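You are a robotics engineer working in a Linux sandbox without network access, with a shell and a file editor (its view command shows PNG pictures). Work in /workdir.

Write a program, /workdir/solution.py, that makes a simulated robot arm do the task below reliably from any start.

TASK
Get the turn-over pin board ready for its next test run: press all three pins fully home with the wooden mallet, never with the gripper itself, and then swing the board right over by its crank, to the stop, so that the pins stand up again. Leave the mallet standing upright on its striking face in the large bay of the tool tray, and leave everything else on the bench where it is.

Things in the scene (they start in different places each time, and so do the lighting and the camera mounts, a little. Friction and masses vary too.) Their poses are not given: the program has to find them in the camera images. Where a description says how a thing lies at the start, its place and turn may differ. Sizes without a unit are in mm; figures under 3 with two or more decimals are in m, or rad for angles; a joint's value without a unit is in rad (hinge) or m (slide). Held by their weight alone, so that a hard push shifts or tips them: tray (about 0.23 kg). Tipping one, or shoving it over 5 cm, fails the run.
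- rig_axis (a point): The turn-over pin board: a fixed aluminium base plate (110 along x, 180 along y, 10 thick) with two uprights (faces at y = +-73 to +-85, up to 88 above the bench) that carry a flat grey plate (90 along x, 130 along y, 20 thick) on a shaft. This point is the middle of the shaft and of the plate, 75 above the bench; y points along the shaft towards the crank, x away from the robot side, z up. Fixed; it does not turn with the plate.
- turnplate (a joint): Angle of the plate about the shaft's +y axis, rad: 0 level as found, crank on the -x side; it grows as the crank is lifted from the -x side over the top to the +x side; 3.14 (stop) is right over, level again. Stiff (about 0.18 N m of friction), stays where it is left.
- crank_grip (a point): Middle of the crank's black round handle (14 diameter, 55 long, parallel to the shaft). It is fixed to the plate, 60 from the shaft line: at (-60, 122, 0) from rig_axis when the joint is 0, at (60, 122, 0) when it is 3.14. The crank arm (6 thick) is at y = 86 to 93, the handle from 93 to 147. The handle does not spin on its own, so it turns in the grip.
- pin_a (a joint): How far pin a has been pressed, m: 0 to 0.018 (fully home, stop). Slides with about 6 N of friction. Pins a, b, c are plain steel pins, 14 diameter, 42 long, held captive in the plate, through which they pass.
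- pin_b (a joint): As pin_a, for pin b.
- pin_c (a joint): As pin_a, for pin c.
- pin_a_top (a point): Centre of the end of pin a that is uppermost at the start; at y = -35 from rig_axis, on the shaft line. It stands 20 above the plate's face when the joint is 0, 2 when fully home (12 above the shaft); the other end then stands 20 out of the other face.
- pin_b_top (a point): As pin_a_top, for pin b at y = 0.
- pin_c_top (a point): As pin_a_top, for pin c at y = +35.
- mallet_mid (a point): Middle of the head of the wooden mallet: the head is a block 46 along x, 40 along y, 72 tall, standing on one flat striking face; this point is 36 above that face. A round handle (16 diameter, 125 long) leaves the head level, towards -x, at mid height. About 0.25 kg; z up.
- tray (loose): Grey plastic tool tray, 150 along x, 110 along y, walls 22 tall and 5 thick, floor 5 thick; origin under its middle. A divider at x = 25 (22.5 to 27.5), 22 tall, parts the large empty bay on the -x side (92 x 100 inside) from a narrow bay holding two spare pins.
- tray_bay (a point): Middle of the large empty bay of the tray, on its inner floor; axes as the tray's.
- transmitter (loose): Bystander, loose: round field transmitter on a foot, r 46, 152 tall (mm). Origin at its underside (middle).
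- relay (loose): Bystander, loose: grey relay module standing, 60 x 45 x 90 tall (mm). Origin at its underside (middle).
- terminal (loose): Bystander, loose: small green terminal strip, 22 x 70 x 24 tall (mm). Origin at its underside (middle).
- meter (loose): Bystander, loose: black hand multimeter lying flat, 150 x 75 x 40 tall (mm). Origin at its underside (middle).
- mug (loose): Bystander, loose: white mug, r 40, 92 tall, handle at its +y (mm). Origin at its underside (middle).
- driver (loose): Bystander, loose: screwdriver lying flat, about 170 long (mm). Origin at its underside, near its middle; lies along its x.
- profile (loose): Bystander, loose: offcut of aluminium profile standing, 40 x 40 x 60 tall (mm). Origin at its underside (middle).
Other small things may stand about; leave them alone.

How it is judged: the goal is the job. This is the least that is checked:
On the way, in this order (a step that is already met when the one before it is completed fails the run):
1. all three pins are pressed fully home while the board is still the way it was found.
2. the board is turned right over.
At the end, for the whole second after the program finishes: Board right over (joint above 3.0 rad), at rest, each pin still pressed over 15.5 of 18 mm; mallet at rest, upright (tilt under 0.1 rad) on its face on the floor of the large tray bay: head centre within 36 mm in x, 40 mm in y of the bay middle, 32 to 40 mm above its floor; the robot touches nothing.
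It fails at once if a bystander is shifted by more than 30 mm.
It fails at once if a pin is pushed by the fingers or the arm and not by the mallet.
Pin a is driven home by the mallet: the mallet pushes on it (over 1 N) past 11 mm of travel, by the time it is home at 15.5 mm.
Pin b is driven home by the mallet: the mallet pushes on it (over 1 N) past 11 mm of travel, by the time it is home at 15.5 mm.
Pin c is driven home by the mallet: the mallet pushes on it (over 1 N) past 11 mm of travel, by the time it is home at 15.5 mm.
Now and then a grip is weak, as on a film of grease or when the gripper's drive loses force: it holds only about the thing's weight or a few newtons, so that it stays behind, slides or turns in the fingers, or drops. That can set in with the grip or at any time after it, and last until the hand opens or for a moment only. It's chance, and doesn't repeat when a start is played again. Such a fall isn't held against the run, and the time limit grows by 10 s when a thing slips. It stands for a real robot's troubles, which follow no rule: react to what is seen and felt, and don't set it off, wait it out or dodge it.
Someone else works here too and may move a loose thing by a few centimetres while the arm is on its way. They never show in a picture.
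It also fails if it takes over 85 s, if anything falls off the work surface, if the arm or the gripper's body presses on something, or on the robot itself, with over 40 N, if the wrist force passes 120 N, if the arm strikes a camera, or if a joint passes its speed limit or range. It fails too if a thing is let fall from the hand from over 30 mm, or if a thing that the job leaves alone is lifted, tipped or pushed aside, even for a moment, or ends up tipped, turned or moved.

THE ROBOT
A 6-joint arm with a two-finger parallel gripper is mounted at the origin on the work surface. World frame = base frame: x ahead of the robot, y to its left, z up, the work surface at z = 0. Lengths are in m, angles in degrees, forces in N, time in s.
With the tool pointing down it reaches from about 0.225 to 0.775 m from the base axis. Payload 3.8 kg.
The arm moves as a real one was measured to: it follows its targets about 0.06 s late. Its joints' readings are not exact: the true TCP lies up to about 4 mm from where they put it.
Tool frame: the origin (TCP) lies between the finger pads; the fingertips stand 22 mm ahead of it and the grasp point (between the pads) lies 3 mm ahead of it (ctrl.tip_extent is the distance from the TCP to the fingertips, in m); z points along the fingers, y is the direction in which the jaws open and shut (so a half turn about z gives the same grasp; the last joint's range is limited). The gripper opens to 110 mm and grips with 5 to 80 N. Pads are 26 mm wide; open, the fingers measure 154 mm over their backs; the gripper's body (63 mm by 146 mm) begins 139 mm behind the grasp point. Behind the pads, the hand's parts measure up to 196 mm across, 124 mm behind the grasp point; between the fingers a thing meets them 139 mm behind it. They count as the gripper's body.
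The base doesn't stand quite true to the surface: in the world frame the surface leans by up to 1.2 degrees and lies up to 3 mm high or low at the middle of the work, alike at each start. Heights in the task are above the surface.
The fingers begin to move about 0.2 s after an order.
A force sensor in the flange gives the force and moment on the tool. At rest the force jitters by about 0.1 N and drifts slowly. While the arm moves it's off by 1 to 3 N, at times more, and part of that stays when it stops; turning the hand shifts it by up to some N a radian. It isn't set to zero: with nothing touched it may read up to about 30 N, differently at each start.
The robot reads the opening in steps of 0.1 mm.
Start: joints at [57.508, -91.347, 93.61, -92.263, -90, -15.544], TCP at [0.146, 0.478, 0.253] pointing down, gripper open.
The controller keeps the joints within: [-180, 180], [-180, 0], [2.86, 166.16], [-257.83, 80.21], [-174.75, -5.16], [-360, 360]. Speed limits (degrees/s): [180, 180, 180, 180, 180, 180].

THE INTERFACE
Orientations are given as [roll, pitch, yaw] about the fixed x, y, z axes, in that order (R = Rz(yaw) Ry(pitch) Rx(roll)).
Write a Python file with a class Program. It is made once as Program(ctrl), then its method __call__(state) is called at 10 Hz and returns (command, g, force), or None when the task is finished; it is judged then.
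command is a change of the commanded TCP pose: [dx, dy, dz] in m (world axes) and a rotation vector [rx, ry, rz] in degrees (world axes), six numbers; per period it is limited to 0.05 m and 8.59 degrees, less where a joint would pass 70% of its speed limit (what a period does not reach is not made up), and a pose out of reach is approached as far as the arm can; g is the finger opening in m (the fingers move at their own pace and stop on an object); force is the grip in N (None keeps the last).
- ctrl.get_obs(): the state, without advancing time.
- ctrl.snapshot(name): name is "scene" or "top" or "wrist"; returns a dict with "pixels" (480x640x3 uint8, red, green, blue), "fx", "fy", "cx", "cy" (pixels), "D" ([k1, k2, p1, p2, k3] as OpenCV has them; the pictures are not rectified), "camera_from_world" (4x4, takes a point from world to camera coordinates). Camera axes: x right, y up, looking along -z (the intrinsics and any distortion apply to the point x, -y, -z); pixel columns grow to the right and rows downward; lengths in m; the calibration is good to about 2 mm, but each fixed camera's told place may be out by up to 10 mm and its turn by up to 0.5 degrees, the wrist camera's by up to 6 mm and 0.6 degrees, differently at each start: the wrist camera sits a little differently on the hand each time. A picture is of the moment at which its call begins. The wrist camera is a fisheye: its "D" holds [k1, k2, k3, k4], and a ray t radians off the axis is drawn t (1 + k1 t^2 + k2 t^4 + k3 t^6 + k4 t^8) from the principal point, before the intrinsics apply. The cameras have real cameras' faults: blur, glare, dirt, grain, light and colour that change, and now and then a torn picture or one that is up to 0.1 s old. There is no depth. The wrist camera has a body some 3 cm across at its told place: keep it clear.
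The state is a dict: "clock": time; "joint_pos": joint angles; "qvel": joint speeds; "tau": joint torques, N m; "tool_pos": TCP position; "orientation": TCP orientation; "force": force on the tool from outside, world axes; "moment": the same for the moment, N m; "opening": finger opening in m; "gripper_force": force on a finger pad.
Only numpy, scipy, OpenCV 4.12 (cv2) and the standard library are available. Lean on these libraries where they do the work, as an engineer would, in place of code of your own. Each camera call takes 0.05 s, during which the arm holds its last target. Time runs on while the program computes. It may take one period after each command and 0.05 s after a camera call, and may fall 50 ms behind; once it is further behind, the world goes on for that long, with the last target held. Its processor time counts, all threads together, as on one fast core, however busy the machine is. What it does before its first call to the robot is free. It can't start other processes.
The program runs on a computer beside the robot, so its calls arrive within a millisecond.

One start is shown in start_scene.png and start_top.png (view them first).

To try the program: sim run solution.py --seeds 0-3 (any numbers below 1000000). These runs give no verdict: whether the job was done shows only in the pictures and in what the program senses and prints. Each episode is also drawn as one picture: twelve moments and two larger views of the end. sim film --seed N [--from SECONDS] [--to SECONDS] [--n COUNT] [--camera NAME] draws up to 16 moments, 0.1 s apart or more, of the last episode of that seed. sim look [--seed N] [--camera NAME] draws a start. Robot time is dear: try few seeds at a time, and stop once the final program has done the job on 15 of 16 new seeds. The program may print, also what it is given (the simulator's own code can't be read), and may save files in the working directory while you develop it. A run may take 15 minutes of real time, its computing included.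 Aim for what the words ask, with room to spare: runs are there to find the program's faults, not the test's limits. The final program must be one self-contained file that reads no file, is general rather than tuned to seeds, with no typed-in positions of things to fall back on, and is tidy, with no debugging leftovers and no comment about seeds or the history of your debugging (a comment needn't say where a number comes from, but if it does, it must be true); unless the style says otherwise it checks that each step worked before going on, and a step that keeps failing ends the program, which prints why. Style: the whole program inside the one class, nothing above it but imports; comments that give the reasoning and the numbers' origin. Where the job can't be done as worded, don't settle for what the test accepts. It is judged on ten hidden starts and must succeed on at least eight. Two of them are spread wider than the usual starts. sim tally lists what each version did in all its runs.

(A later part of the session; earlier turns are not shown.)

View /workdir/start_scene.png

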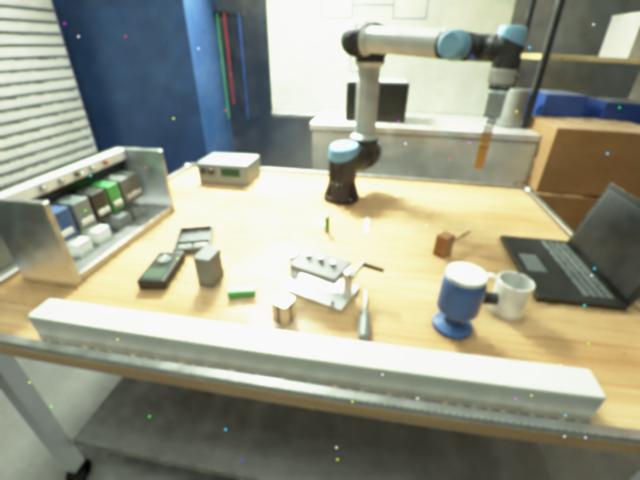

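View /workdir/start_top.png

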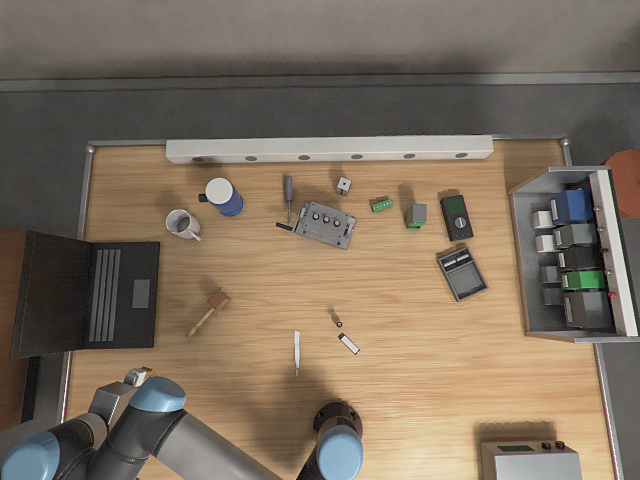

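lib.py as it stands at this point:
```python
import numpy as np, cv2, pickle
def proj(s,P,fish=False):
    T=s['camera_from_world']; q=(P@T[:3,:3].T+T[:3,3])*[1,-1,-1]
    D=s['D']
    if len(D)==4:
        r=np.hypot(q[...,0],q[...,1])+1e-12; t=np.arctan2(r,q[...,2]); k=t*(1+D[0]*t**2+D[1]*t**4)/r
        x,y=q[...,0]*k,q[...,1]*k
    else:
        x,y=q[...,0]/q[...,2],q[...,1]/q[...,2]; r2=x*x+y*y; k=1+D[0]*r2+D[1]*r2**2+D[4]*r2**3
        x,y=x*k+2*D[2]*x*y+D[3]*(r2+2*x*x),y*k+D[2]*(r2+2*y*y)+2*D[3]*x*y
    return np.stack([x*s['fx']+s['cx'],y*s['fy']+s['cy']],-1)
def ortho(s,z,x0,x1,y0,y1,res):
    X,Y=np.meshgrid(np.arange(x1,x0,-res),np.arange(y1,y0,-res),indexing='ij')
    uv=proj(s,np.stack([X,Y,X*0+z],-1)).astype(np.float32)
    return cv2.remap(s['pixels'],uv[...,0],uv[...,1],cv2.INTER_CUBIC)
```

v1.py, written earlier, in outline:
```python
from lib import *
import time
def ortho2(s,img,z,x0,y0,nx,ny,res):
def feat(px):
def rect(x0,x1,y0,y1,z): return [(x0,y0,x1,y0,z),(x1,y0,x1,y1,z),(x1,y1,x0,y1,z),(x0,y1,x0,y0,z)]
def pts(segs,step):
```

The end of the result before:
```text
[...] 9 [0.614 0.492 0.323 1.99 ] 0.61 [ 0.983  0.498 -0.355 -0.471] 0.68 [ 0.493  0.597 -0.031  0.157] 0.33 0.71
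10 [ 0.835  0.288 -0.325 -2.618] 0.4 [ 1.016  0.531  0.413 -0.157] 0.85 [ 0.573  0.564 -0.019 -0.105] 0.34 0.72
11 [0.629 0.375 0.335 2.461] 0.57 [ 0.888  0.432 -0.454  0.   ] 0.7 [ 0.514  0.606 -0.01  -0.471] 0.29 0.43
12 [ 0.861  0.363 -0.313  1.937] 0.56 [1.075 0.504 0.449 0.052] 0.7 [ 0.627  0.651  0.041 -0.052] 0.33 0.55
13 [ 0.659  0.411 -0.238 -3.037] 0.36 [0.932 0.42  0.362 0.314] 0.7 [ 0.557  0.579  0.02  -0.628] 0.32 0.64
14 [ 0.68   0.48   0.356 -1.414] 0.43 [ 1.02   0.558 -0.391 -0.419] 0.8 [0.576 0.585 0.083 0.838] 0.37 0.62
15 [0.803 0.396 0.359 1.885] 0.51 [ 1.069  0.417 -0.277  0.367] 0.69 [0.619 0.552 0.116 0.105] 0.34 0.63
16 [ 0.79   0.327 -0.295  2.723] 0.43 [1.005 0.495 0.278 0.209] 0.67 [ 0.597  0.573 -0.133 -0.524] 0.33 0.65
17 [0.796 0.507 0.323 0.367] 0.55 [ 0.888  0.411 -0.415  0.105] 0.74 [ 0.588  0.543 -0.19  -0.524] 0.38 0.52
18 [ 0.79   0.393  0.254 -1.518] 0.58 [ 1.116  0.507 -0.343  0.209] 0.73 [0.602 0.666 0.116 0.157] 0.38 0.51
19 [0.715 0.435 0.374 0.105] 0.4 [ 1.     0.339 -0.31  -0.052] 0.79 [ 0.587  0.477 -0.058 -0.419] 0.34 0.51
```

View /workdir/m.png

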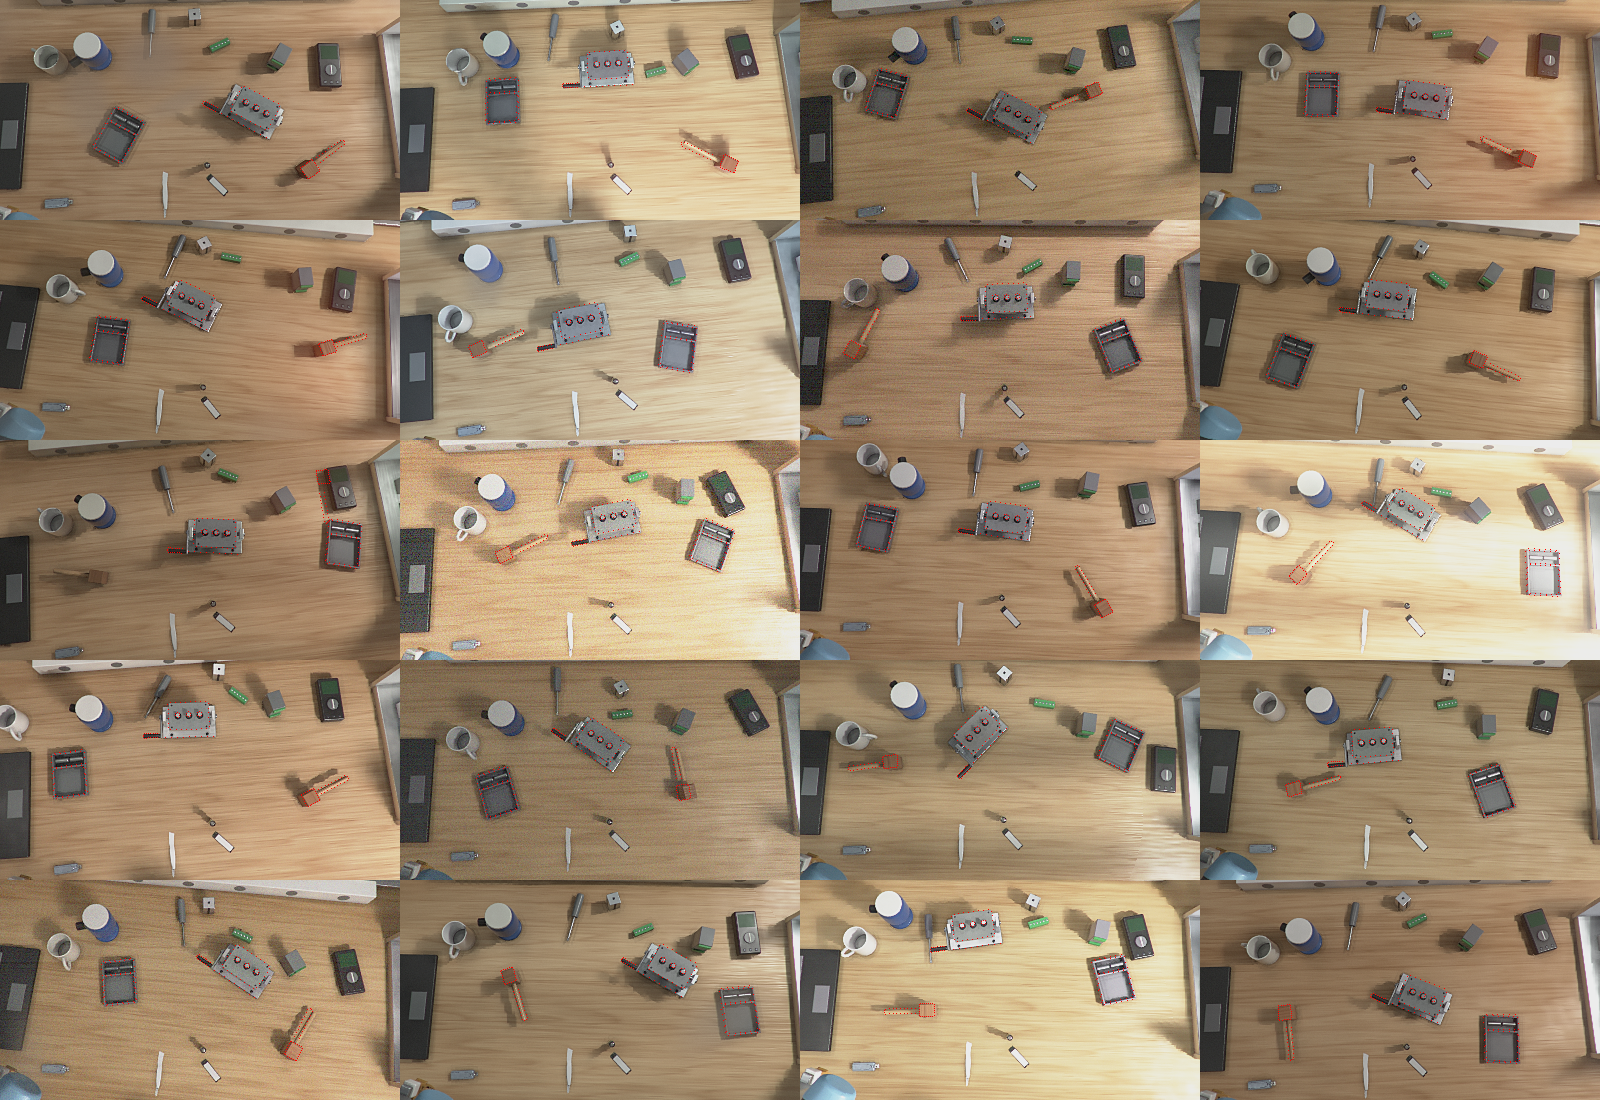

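```bash
cd /workdir; cat > probe1.py <<'E'
import numpy as np, pickle
from scipy.spatial.transform import Rotation as Ro
class Program:
    def __init__(s,ctrl): s.c=ctrl; s.g=s.run(); s.op=.11; s.f=40
    def __call__(s,st): s.st=st; return next(s.g,None)
    def move(s,p,yaw,v=.35):
        p=np.array(p); p0=s.p.copy(); y0=s.yaw; yaw=y0+(yaw-y0+180)%360-180
        n=int(np.ceil(max(np.linalg.norm(p-p0)/v*1.5,abs(yaw-y0)/80*1.5,.3)*10))
        for k in range(1,n+1):
            t=k/n; t=t*t*(3-2*t); q=p0+(p-p0)*t; y=y0+(yaw-y0)*t
            d=[*(q-s.p),0,0,y-s.yaw]; s.p=q; s.yaw=y; yield d,s.op,s.f
        for k in range(3): yield [0]*6,s.op,s.f
        print(round(s.st['clock'],2),(s.st['tool_pos']-p).round(4),s.st['orientation'].round(2),round(yaw,2),s.st['force'].round(1),s.st['opening'])
    def run(s):
        s.p=s.st['tool_pos'].copy(); s.yaw=s.st['orientation'][2]
        top=s.c.snapshot('top')
        n=int(np.argmin([abs(pickle.load(open(f'data/s{i}.pk','rb'))['top'][0]['camera_from_world']-top['camera_from_world']).sum() for i in range(20)]))
        R=pickle.load(open('data/res.pk','rb')); R[8,'mallet']=np.array([.42,.35,-1.75]); V=[]
        def snap(t): V.append((t,s.c.get_obs(),s.c.snapshot('wrist'),s.c.snapshot('wrist')))
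        x,y,a=R[n,'rig']
        yield from s.move([x,y,.2],np.degrees(a)-90); snap('rig')
        yield from s.move([x,y,.17],np.degrees(a)+0); snap('rig')
        yield from s.move([x,y,.17],np.degrees(a)+90); snap('rig')
        x,y,a=R[n,'tray']
        yield from s.move([x,y,.17],np.degrees(a)+90); snap('tray')
        x,y,a=R[n,'mallet']
        yield from s.move([x,y,.17],np.degrees(a)); snap('mallet')
        yield from s.move([x,y,.11],np.degrees(a)); snap('mallet')
        x-=.008*np.cos(a);y-=.008*np.sin(a)
        yield from s.move([x,y,.045],np.degrees(a),.1); snap('mallet')
        s.op=0
        for k in range(15):
            yield [0]*6,s.op,s.f
            print(s.st['opening'],s.st['gripper_force'],s.st['force'].round(1))
        snap('held')
        yield from s.move([x,y,.065],np.degrees(a),.1); snap('held')
        pickle.dump(V,open(f'data/w{n}.pk','wb'))
E
sim run probe1.py --seeds 0; sim run probe1.py --seeds 8-9 | grep -v '^    0.0';sim run probe1.py --seeds 11 | head -3
python3 -c "
from lib import *
for k,ns in (('m',(0,8)),('m2',(9,11))):
  im=[v[2]['pixels'][...,::-1] for n in ns for v in pickle.load(open(f'data/w{n}.pk','rb')) if 1]
  im=[im[i] for i in (0,1,2,3,4,8,9,11,12,13,14,17)]
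  cv2.imwrite(k+'.png',np.vstack([np.hstack(im[i:i+3]) for i in (0,3,6,9)]))"
```

View /workdir/m.png

View /workdir/m2.png

```text
seed 0: ran (18.95 s)
  peaks (forces smoothed over 0.04 s; joint_speed as a share of its limit): {'wrist_N': 11.87, 'joint_speed': 0.52}
  printed:
    3.55 [-0.  0. -0.] [ 179.99   -0.   -120.  ] -120.0 [ 10.2  18.6 -30.8] 0.10996199999999999
    5.65 [-0.  0.  0.] [ 1.8e+02  1.0e-02 -3.0e+01] -30.0 [  4.3  16.1 -30.5] 0.10996199999999999
    7.75 [-0.  0.  0.] [-180.    0.   60.] 60.0 [  7.   10.  -30.9] 0.10996199999999999
    10.05 [-0.  0.  0.] [-180.    0.   60.] 60.0 [  6.8   9.2 -31. ] 0.10996199999999999
    13.05 [0.0288 0.0167 0.    ] [-1.7830e+02 -1.0000e-02  1.2081e+02] 123.0 [ 11.3  10.9 -31. ] 0.10996199999999999
    13.75 [ 0.0288  0.0167 -0.    ] [-1.7830e+02 -1.0000e-02  1.2081e+02] 123.0 [ 11.1  10.5 -30.7] 0.10996199999999999
    15.15 [ 0.0288  0.0167 -0.    ] [-1.7830e+02 -1.0000e-02  1.2081e+02] 123.0 [ 11.   10.4 -30.7] 0.10996199999999999
    0.10996199999999999 0.0 [ 11.4  10.2 -30.3]
    0.10996199999999999 0.0 [ 11.6  10.6 -30.5]
    0.084036 0.723450668156147 [  9.4   9.1 -29.4]
    0.043954999999999994 0.4393316712230444 [ 10.9   9.5 -29.8]
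    0.038591 39.69471216725651 [ 12.1  11.2 -27.9]
    0.038591 39.694460679602344 [ 11.9  11.5 -27.5]
    0.038144 40.001757790923875 [ 12.5  11.2 -28.7]
    0.038144 40.001762049760146 [ 12.2  11.  -28.9]
    0.038144 40.00183883787031 [ 12.4  10.9 -28.8]
    0.038144 40.00180052646101 [ 12.5  11.  -28.9]
    0.038144 40.00182982563274 [ 12.5  11.2 -28.7]
    0.038144 40.00183239182661 [ 12.4  11.1 -28.9]
    0.038144 40.0018121751782 [ 12.3  11.3 -28.6]
    0.038144 40.00188200199773 [ 12.4  11.  -28.7]
    0.038144 40.00178588552444 [ 12.2  11.3 -28.7]
    17.55 [ 0.0287  0.0169 -0.0002] [-1.7830e+02 -4.0000e-02  1.2081e+02] 123.0 [ 11.5  10.2 -34.2] 0.038144
seed 0 drawn, picture: /workdir/pics/film_21_0.png
1 run
seed 8: ran (19.55 s)
  peaks (forces smoothed over 0.04 s; joint_speed as a share of its limit): {'wrist_N': 3.18, 'joint_speed': 0.64}; upsets: ['mallet was moved 16 mm at 12.5 s']
  printed:
    3.15 [ 0. -0. -0.] [-180.    0.  -99.] -99.0 [ 0.   0.9 15.6] 0.10996199999999999
    5.25 [-0.      0.     -0.0001] [-180.    0.   -9.] -9.0 [ 4.7  2.5 16.4] 0.10996199999999999
    7.35 [-0.  0. -0.] [-180.     -0.     81.01] 81.0 [ 3.3  7.4 15.9] 0.10996199999999999
    9.65 [ 0. -0. -0.] [180.  -0.  75.] 75.0 [ 3.3  8.  15.6] 0.10996199999999999
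    13.65 [ 0.     -0.     -0.0001] [ 180.     -0.   -100.26] -100.27 [ 0.1  0.5 15.4] 0.10996199999999999
    14.35 [ 0. -0. -0.] [ 180.     -0.   -100.27] -100.27 [-0.3  1.1 15.8] 0.10996199999999999
    15.75 [-0.      0.     -0.0001] [ 179.99   -0.   -100.26] -100.27 [ 0.1  1.4 15.8] 0.10996199999999999
    0.10996199999999999 0.0 [ 0.3  1.2 16.1]
    0.10996199999999999 0.0 [ 0.1  1.3 15.6]
    18.15 [-0.0001 -0.0001 -0.0002] [ 1.7998e+02 -2.0000e-02 -1.0026e+02] -100.27 [ 0.4  1.4 12.8] 0.038591
seed 9: ran (18.75 s)
  peaks (forces smoothed over 0.04 s; joint_speed as a share of its limit): {'wrist_N': 4.17, 'joint_speed': 0.44}; upsets: ['mallet was moved 22 mm at 11.8 s']
  printed:
    3.35 [ 0.      0.0001 -0.    ] [180.   0. -81.] -81.0 [ -9.8  -5.4 -14.3] 0.10996199999999999
    5.45 [0.0001 0.     0.    ] [-180.   -0.    9.] 9.0 [-12.   -4.  -13.5] 0.10996199999999999
    7.55 [0.     0.0001 0.    ] [180.  -0.  99.] 99.0 [-13.3  -6.3 -14. ] 0.10996199999999999
    9.45 [ 0.  0. -0.] [-180.     -0.     62.99] 63.0 [-13.2  -5.  -13.9] 0.10996199999999999
    12.85 [0.0001 0.     0.0001] [180.   0. 114.] 114.0 [-13.2  -7.5 -14. ] 0.10996199999999999
    13.55 [0. 0. 0.] [-180.    0.  114.] 114.0 [-13.4  -6.7 -13.8] 0.10996199999999999
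    14.95 [ 0.  0. -0.] [-180.   -0.  114.] 114.0 [-13.1  -7.1 -13.3] 0.10996199999999999
    0.10996199999999999 0.0 [-13.1  -6.9 -13.4]
    0.10996199999999999 0.0 [-13.1  -6.9 -13.6]
    17.35 [-0.0002 -0.     -0.0003] [-1.7995e+02 -1.0000e-02  1.1400e+02] 114.0 [-13.6  -7.4 -18.2] 0.038144
seed 8 drawn, picture: /workdir/pics/film_23_8.png
seed 9 drawn, picture: /workdir/pics/film_23_9.png
2 run
seed 11: ran (19.65 s)
  peaks (forces smoothed over 0.04 s; joint_speed as a share of its limit): {'wrist_N': 4.23, 'joint_speed': 0.44}
  printed:
```

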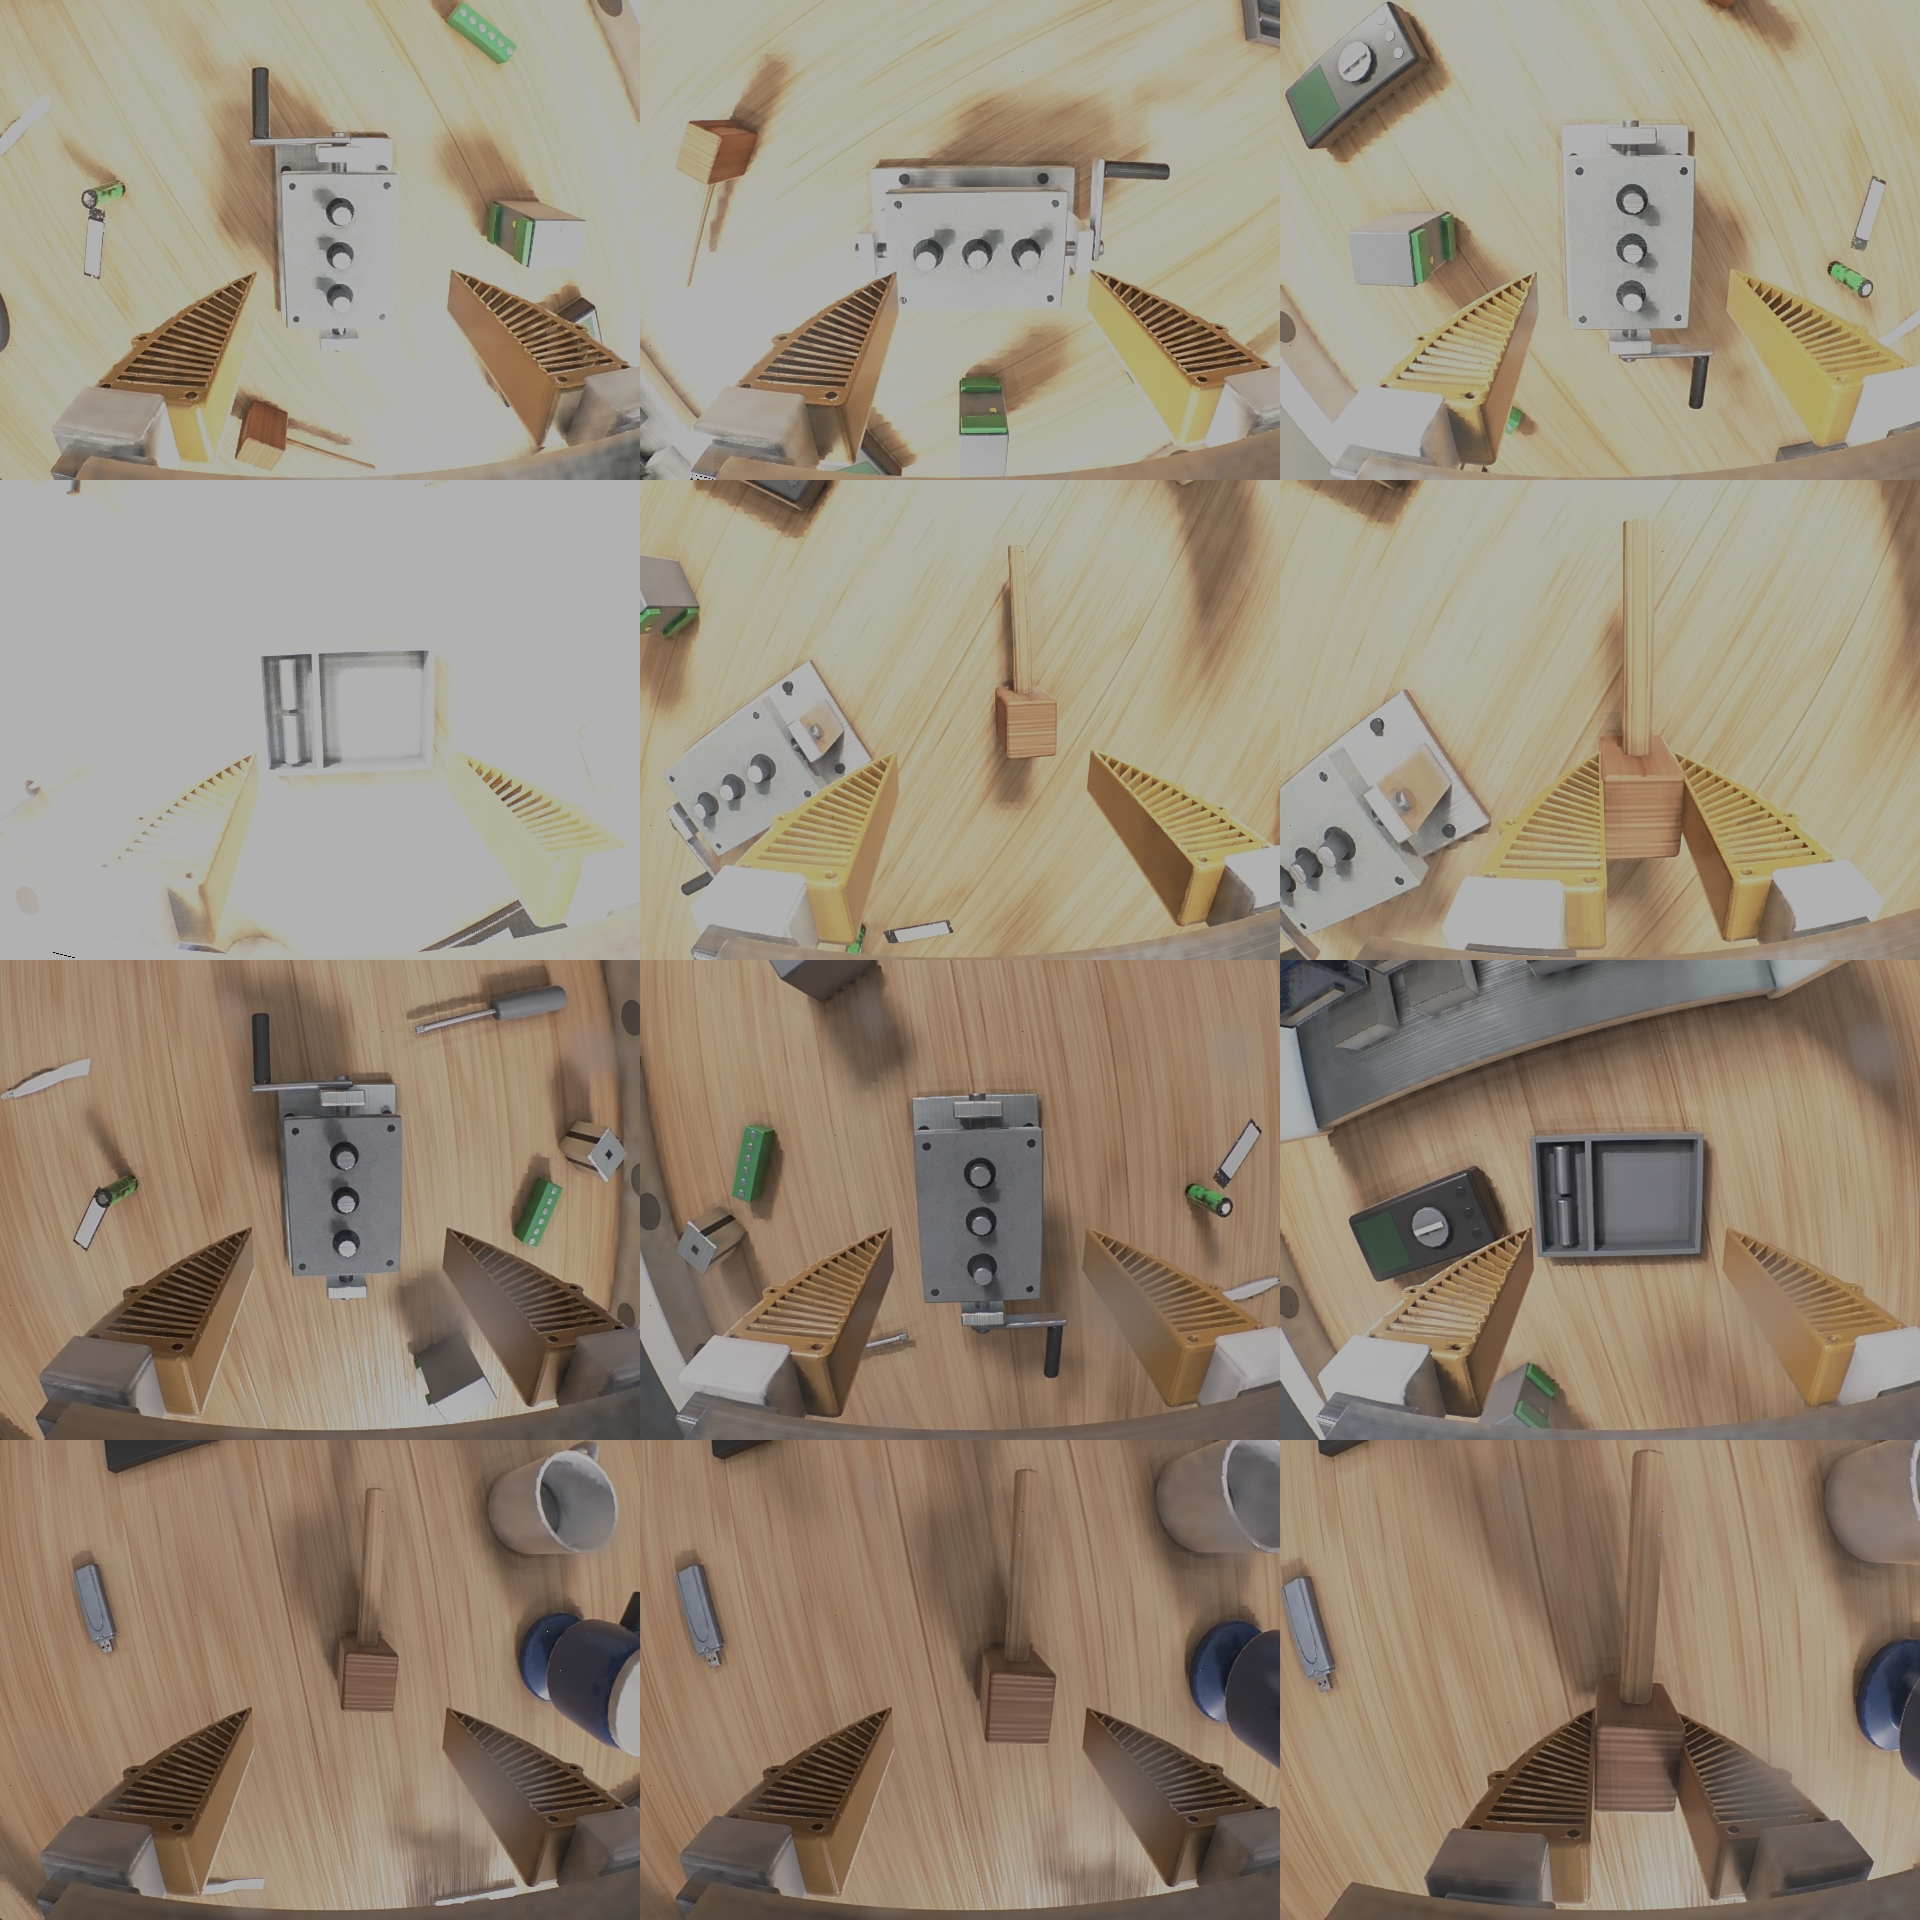

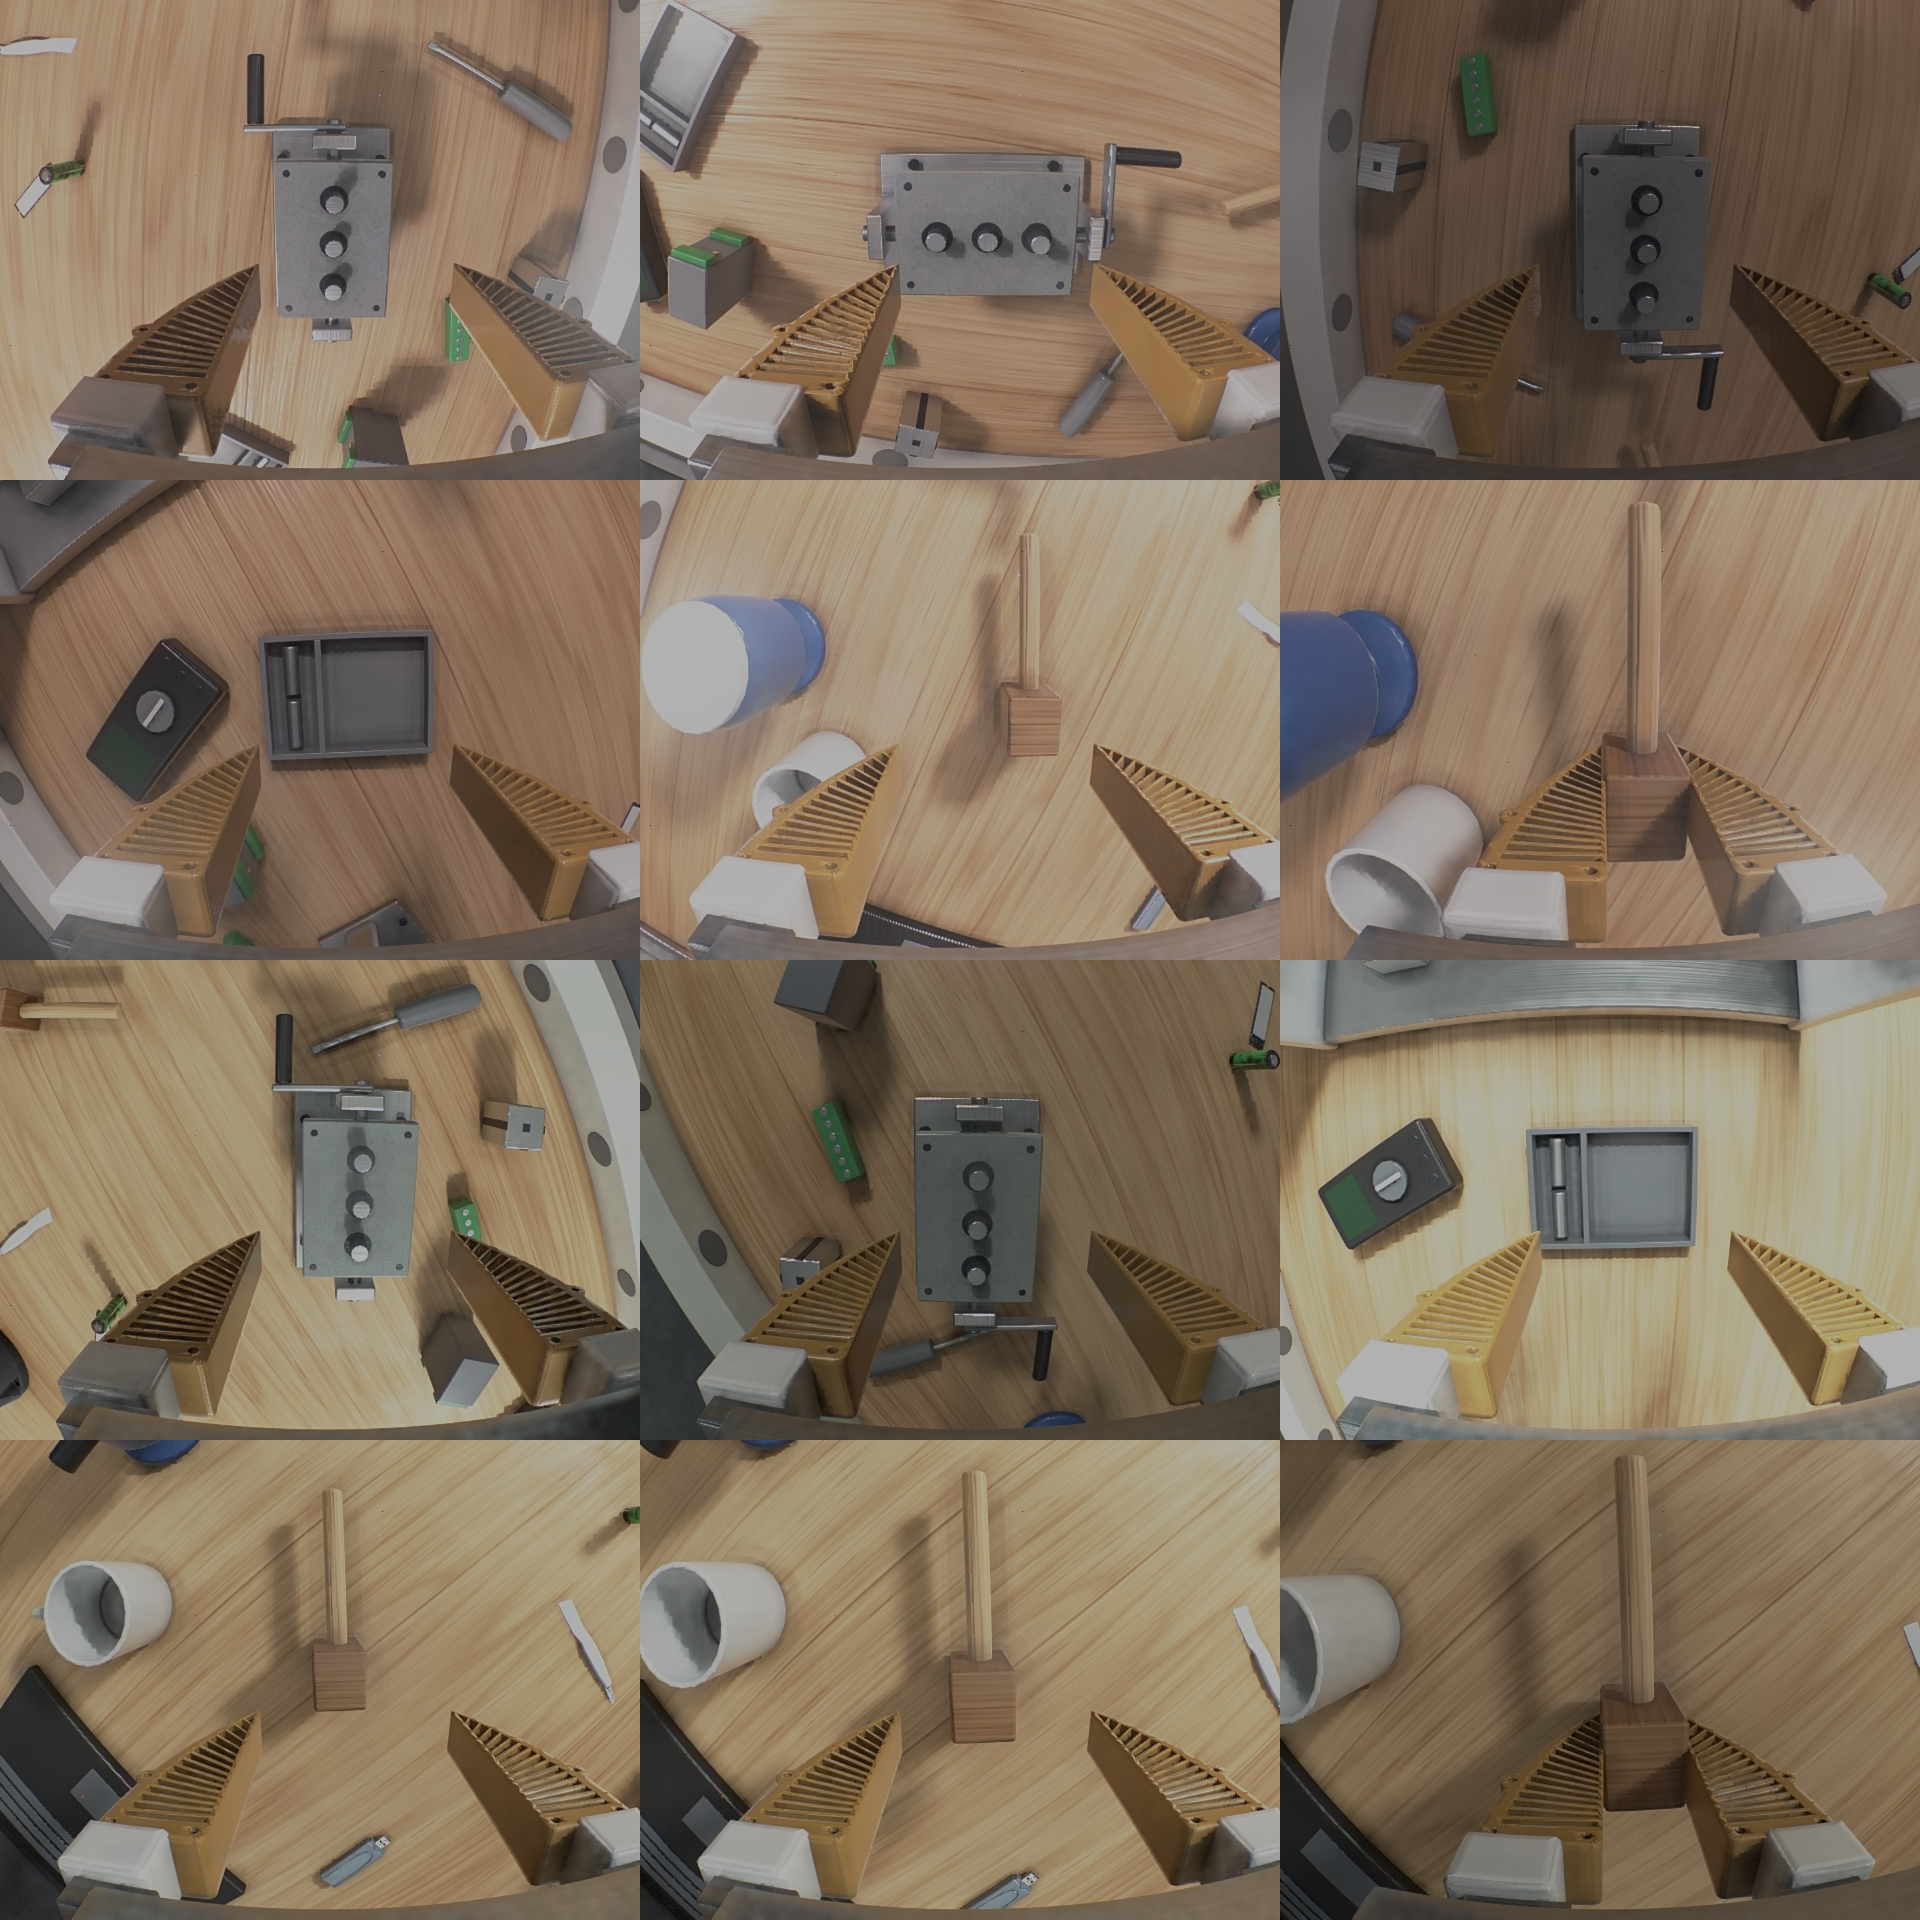

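```bash
cd /workdir; cat > t2.py <<'E'
from v1 import *
R=pickle.load(open('data/res.pk','rb'))
ims=[]
for n,k in ((9,1),(8,0)):
    s=pickle.load(open(f'data/w{n}.pk','rb'))[k][2]; x,y,a=R[n,'rig']
    T=np.eye(4); T[:2,:2]=[[np.cos(a),-np.sin(a)],[np.sin(a),np.cos(a)]]; T[:2,3]=x,y
    s=dict(s,camera_from_world=s['camera_from_world']@T)
    ims.append(ortho2(s,s['pixels'],.085,-.09,-.11,720,1120,.00025)[...,::-1])
cv2.imwrite('m.png',np.vstack(ims))
for n in (0,8,9,11):
    _,st,s,_=pickle.load(open(f'data/w{n}.pk','rb'))[0]
    from scipy.spatial.transform import Rotation as Ro
    T=np.eye(4); T[:3,:3]=Ro.from_euler('xyz',st['orientation'],degrees=True).as_matrix(); T[:3,3]=st['tool_pos']
    print(np.linalg.inv(s['camera_from_world']@T).round(4)[:3],s['fx'],s['D'])
E
python3 t2.py
```

View /workdir/m.png

```text
[[ 5.000e-04 -9.673e-01 -2.537e-01 -8.500e-02]
 [-1.000e+00 -6.000e-04  3.000e-04  1.740e-02]
 [-4.000e-04  2.537e-01 -9.673e-01 -1.995e-01]] 419.3 [-0.012  0.     0.     0.   ]
[[ 5.000e-04 -9.673e-01 -2.537e-01 -8.500e-02]
 [-1.000e+00 -6.000e-04  2.000e-04  1.740e-02]
 [-3.000e-04  2.537e-01 -9.673e-01 -1.995e-01]] 419.3 [-0.012  0.     0.     0.   ]
[[ 5.000e-04 -9.673e-01 -2.537e-01 -8.500e-02]
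 [-1.000e+00 -5.000e-04  2.000e-04  1.740e-02]
 [-3.000e-04  2.537e-01 -9.673e-01 -1.995e-01]] 419.3 [-0.012  0.     0.     0.   ]
[[ 4.000e-04 -9.673e-01 -2.537e-01 -8.500e-02]
 [-1.000e+00 -5.000e-04  2.000e-04  1.740e-02]
 [-4.000e-04  2.537e-01 -9.673e-01 -1.995e-01]] 419.3 [-0.012  0.     0.     0.   ]
```

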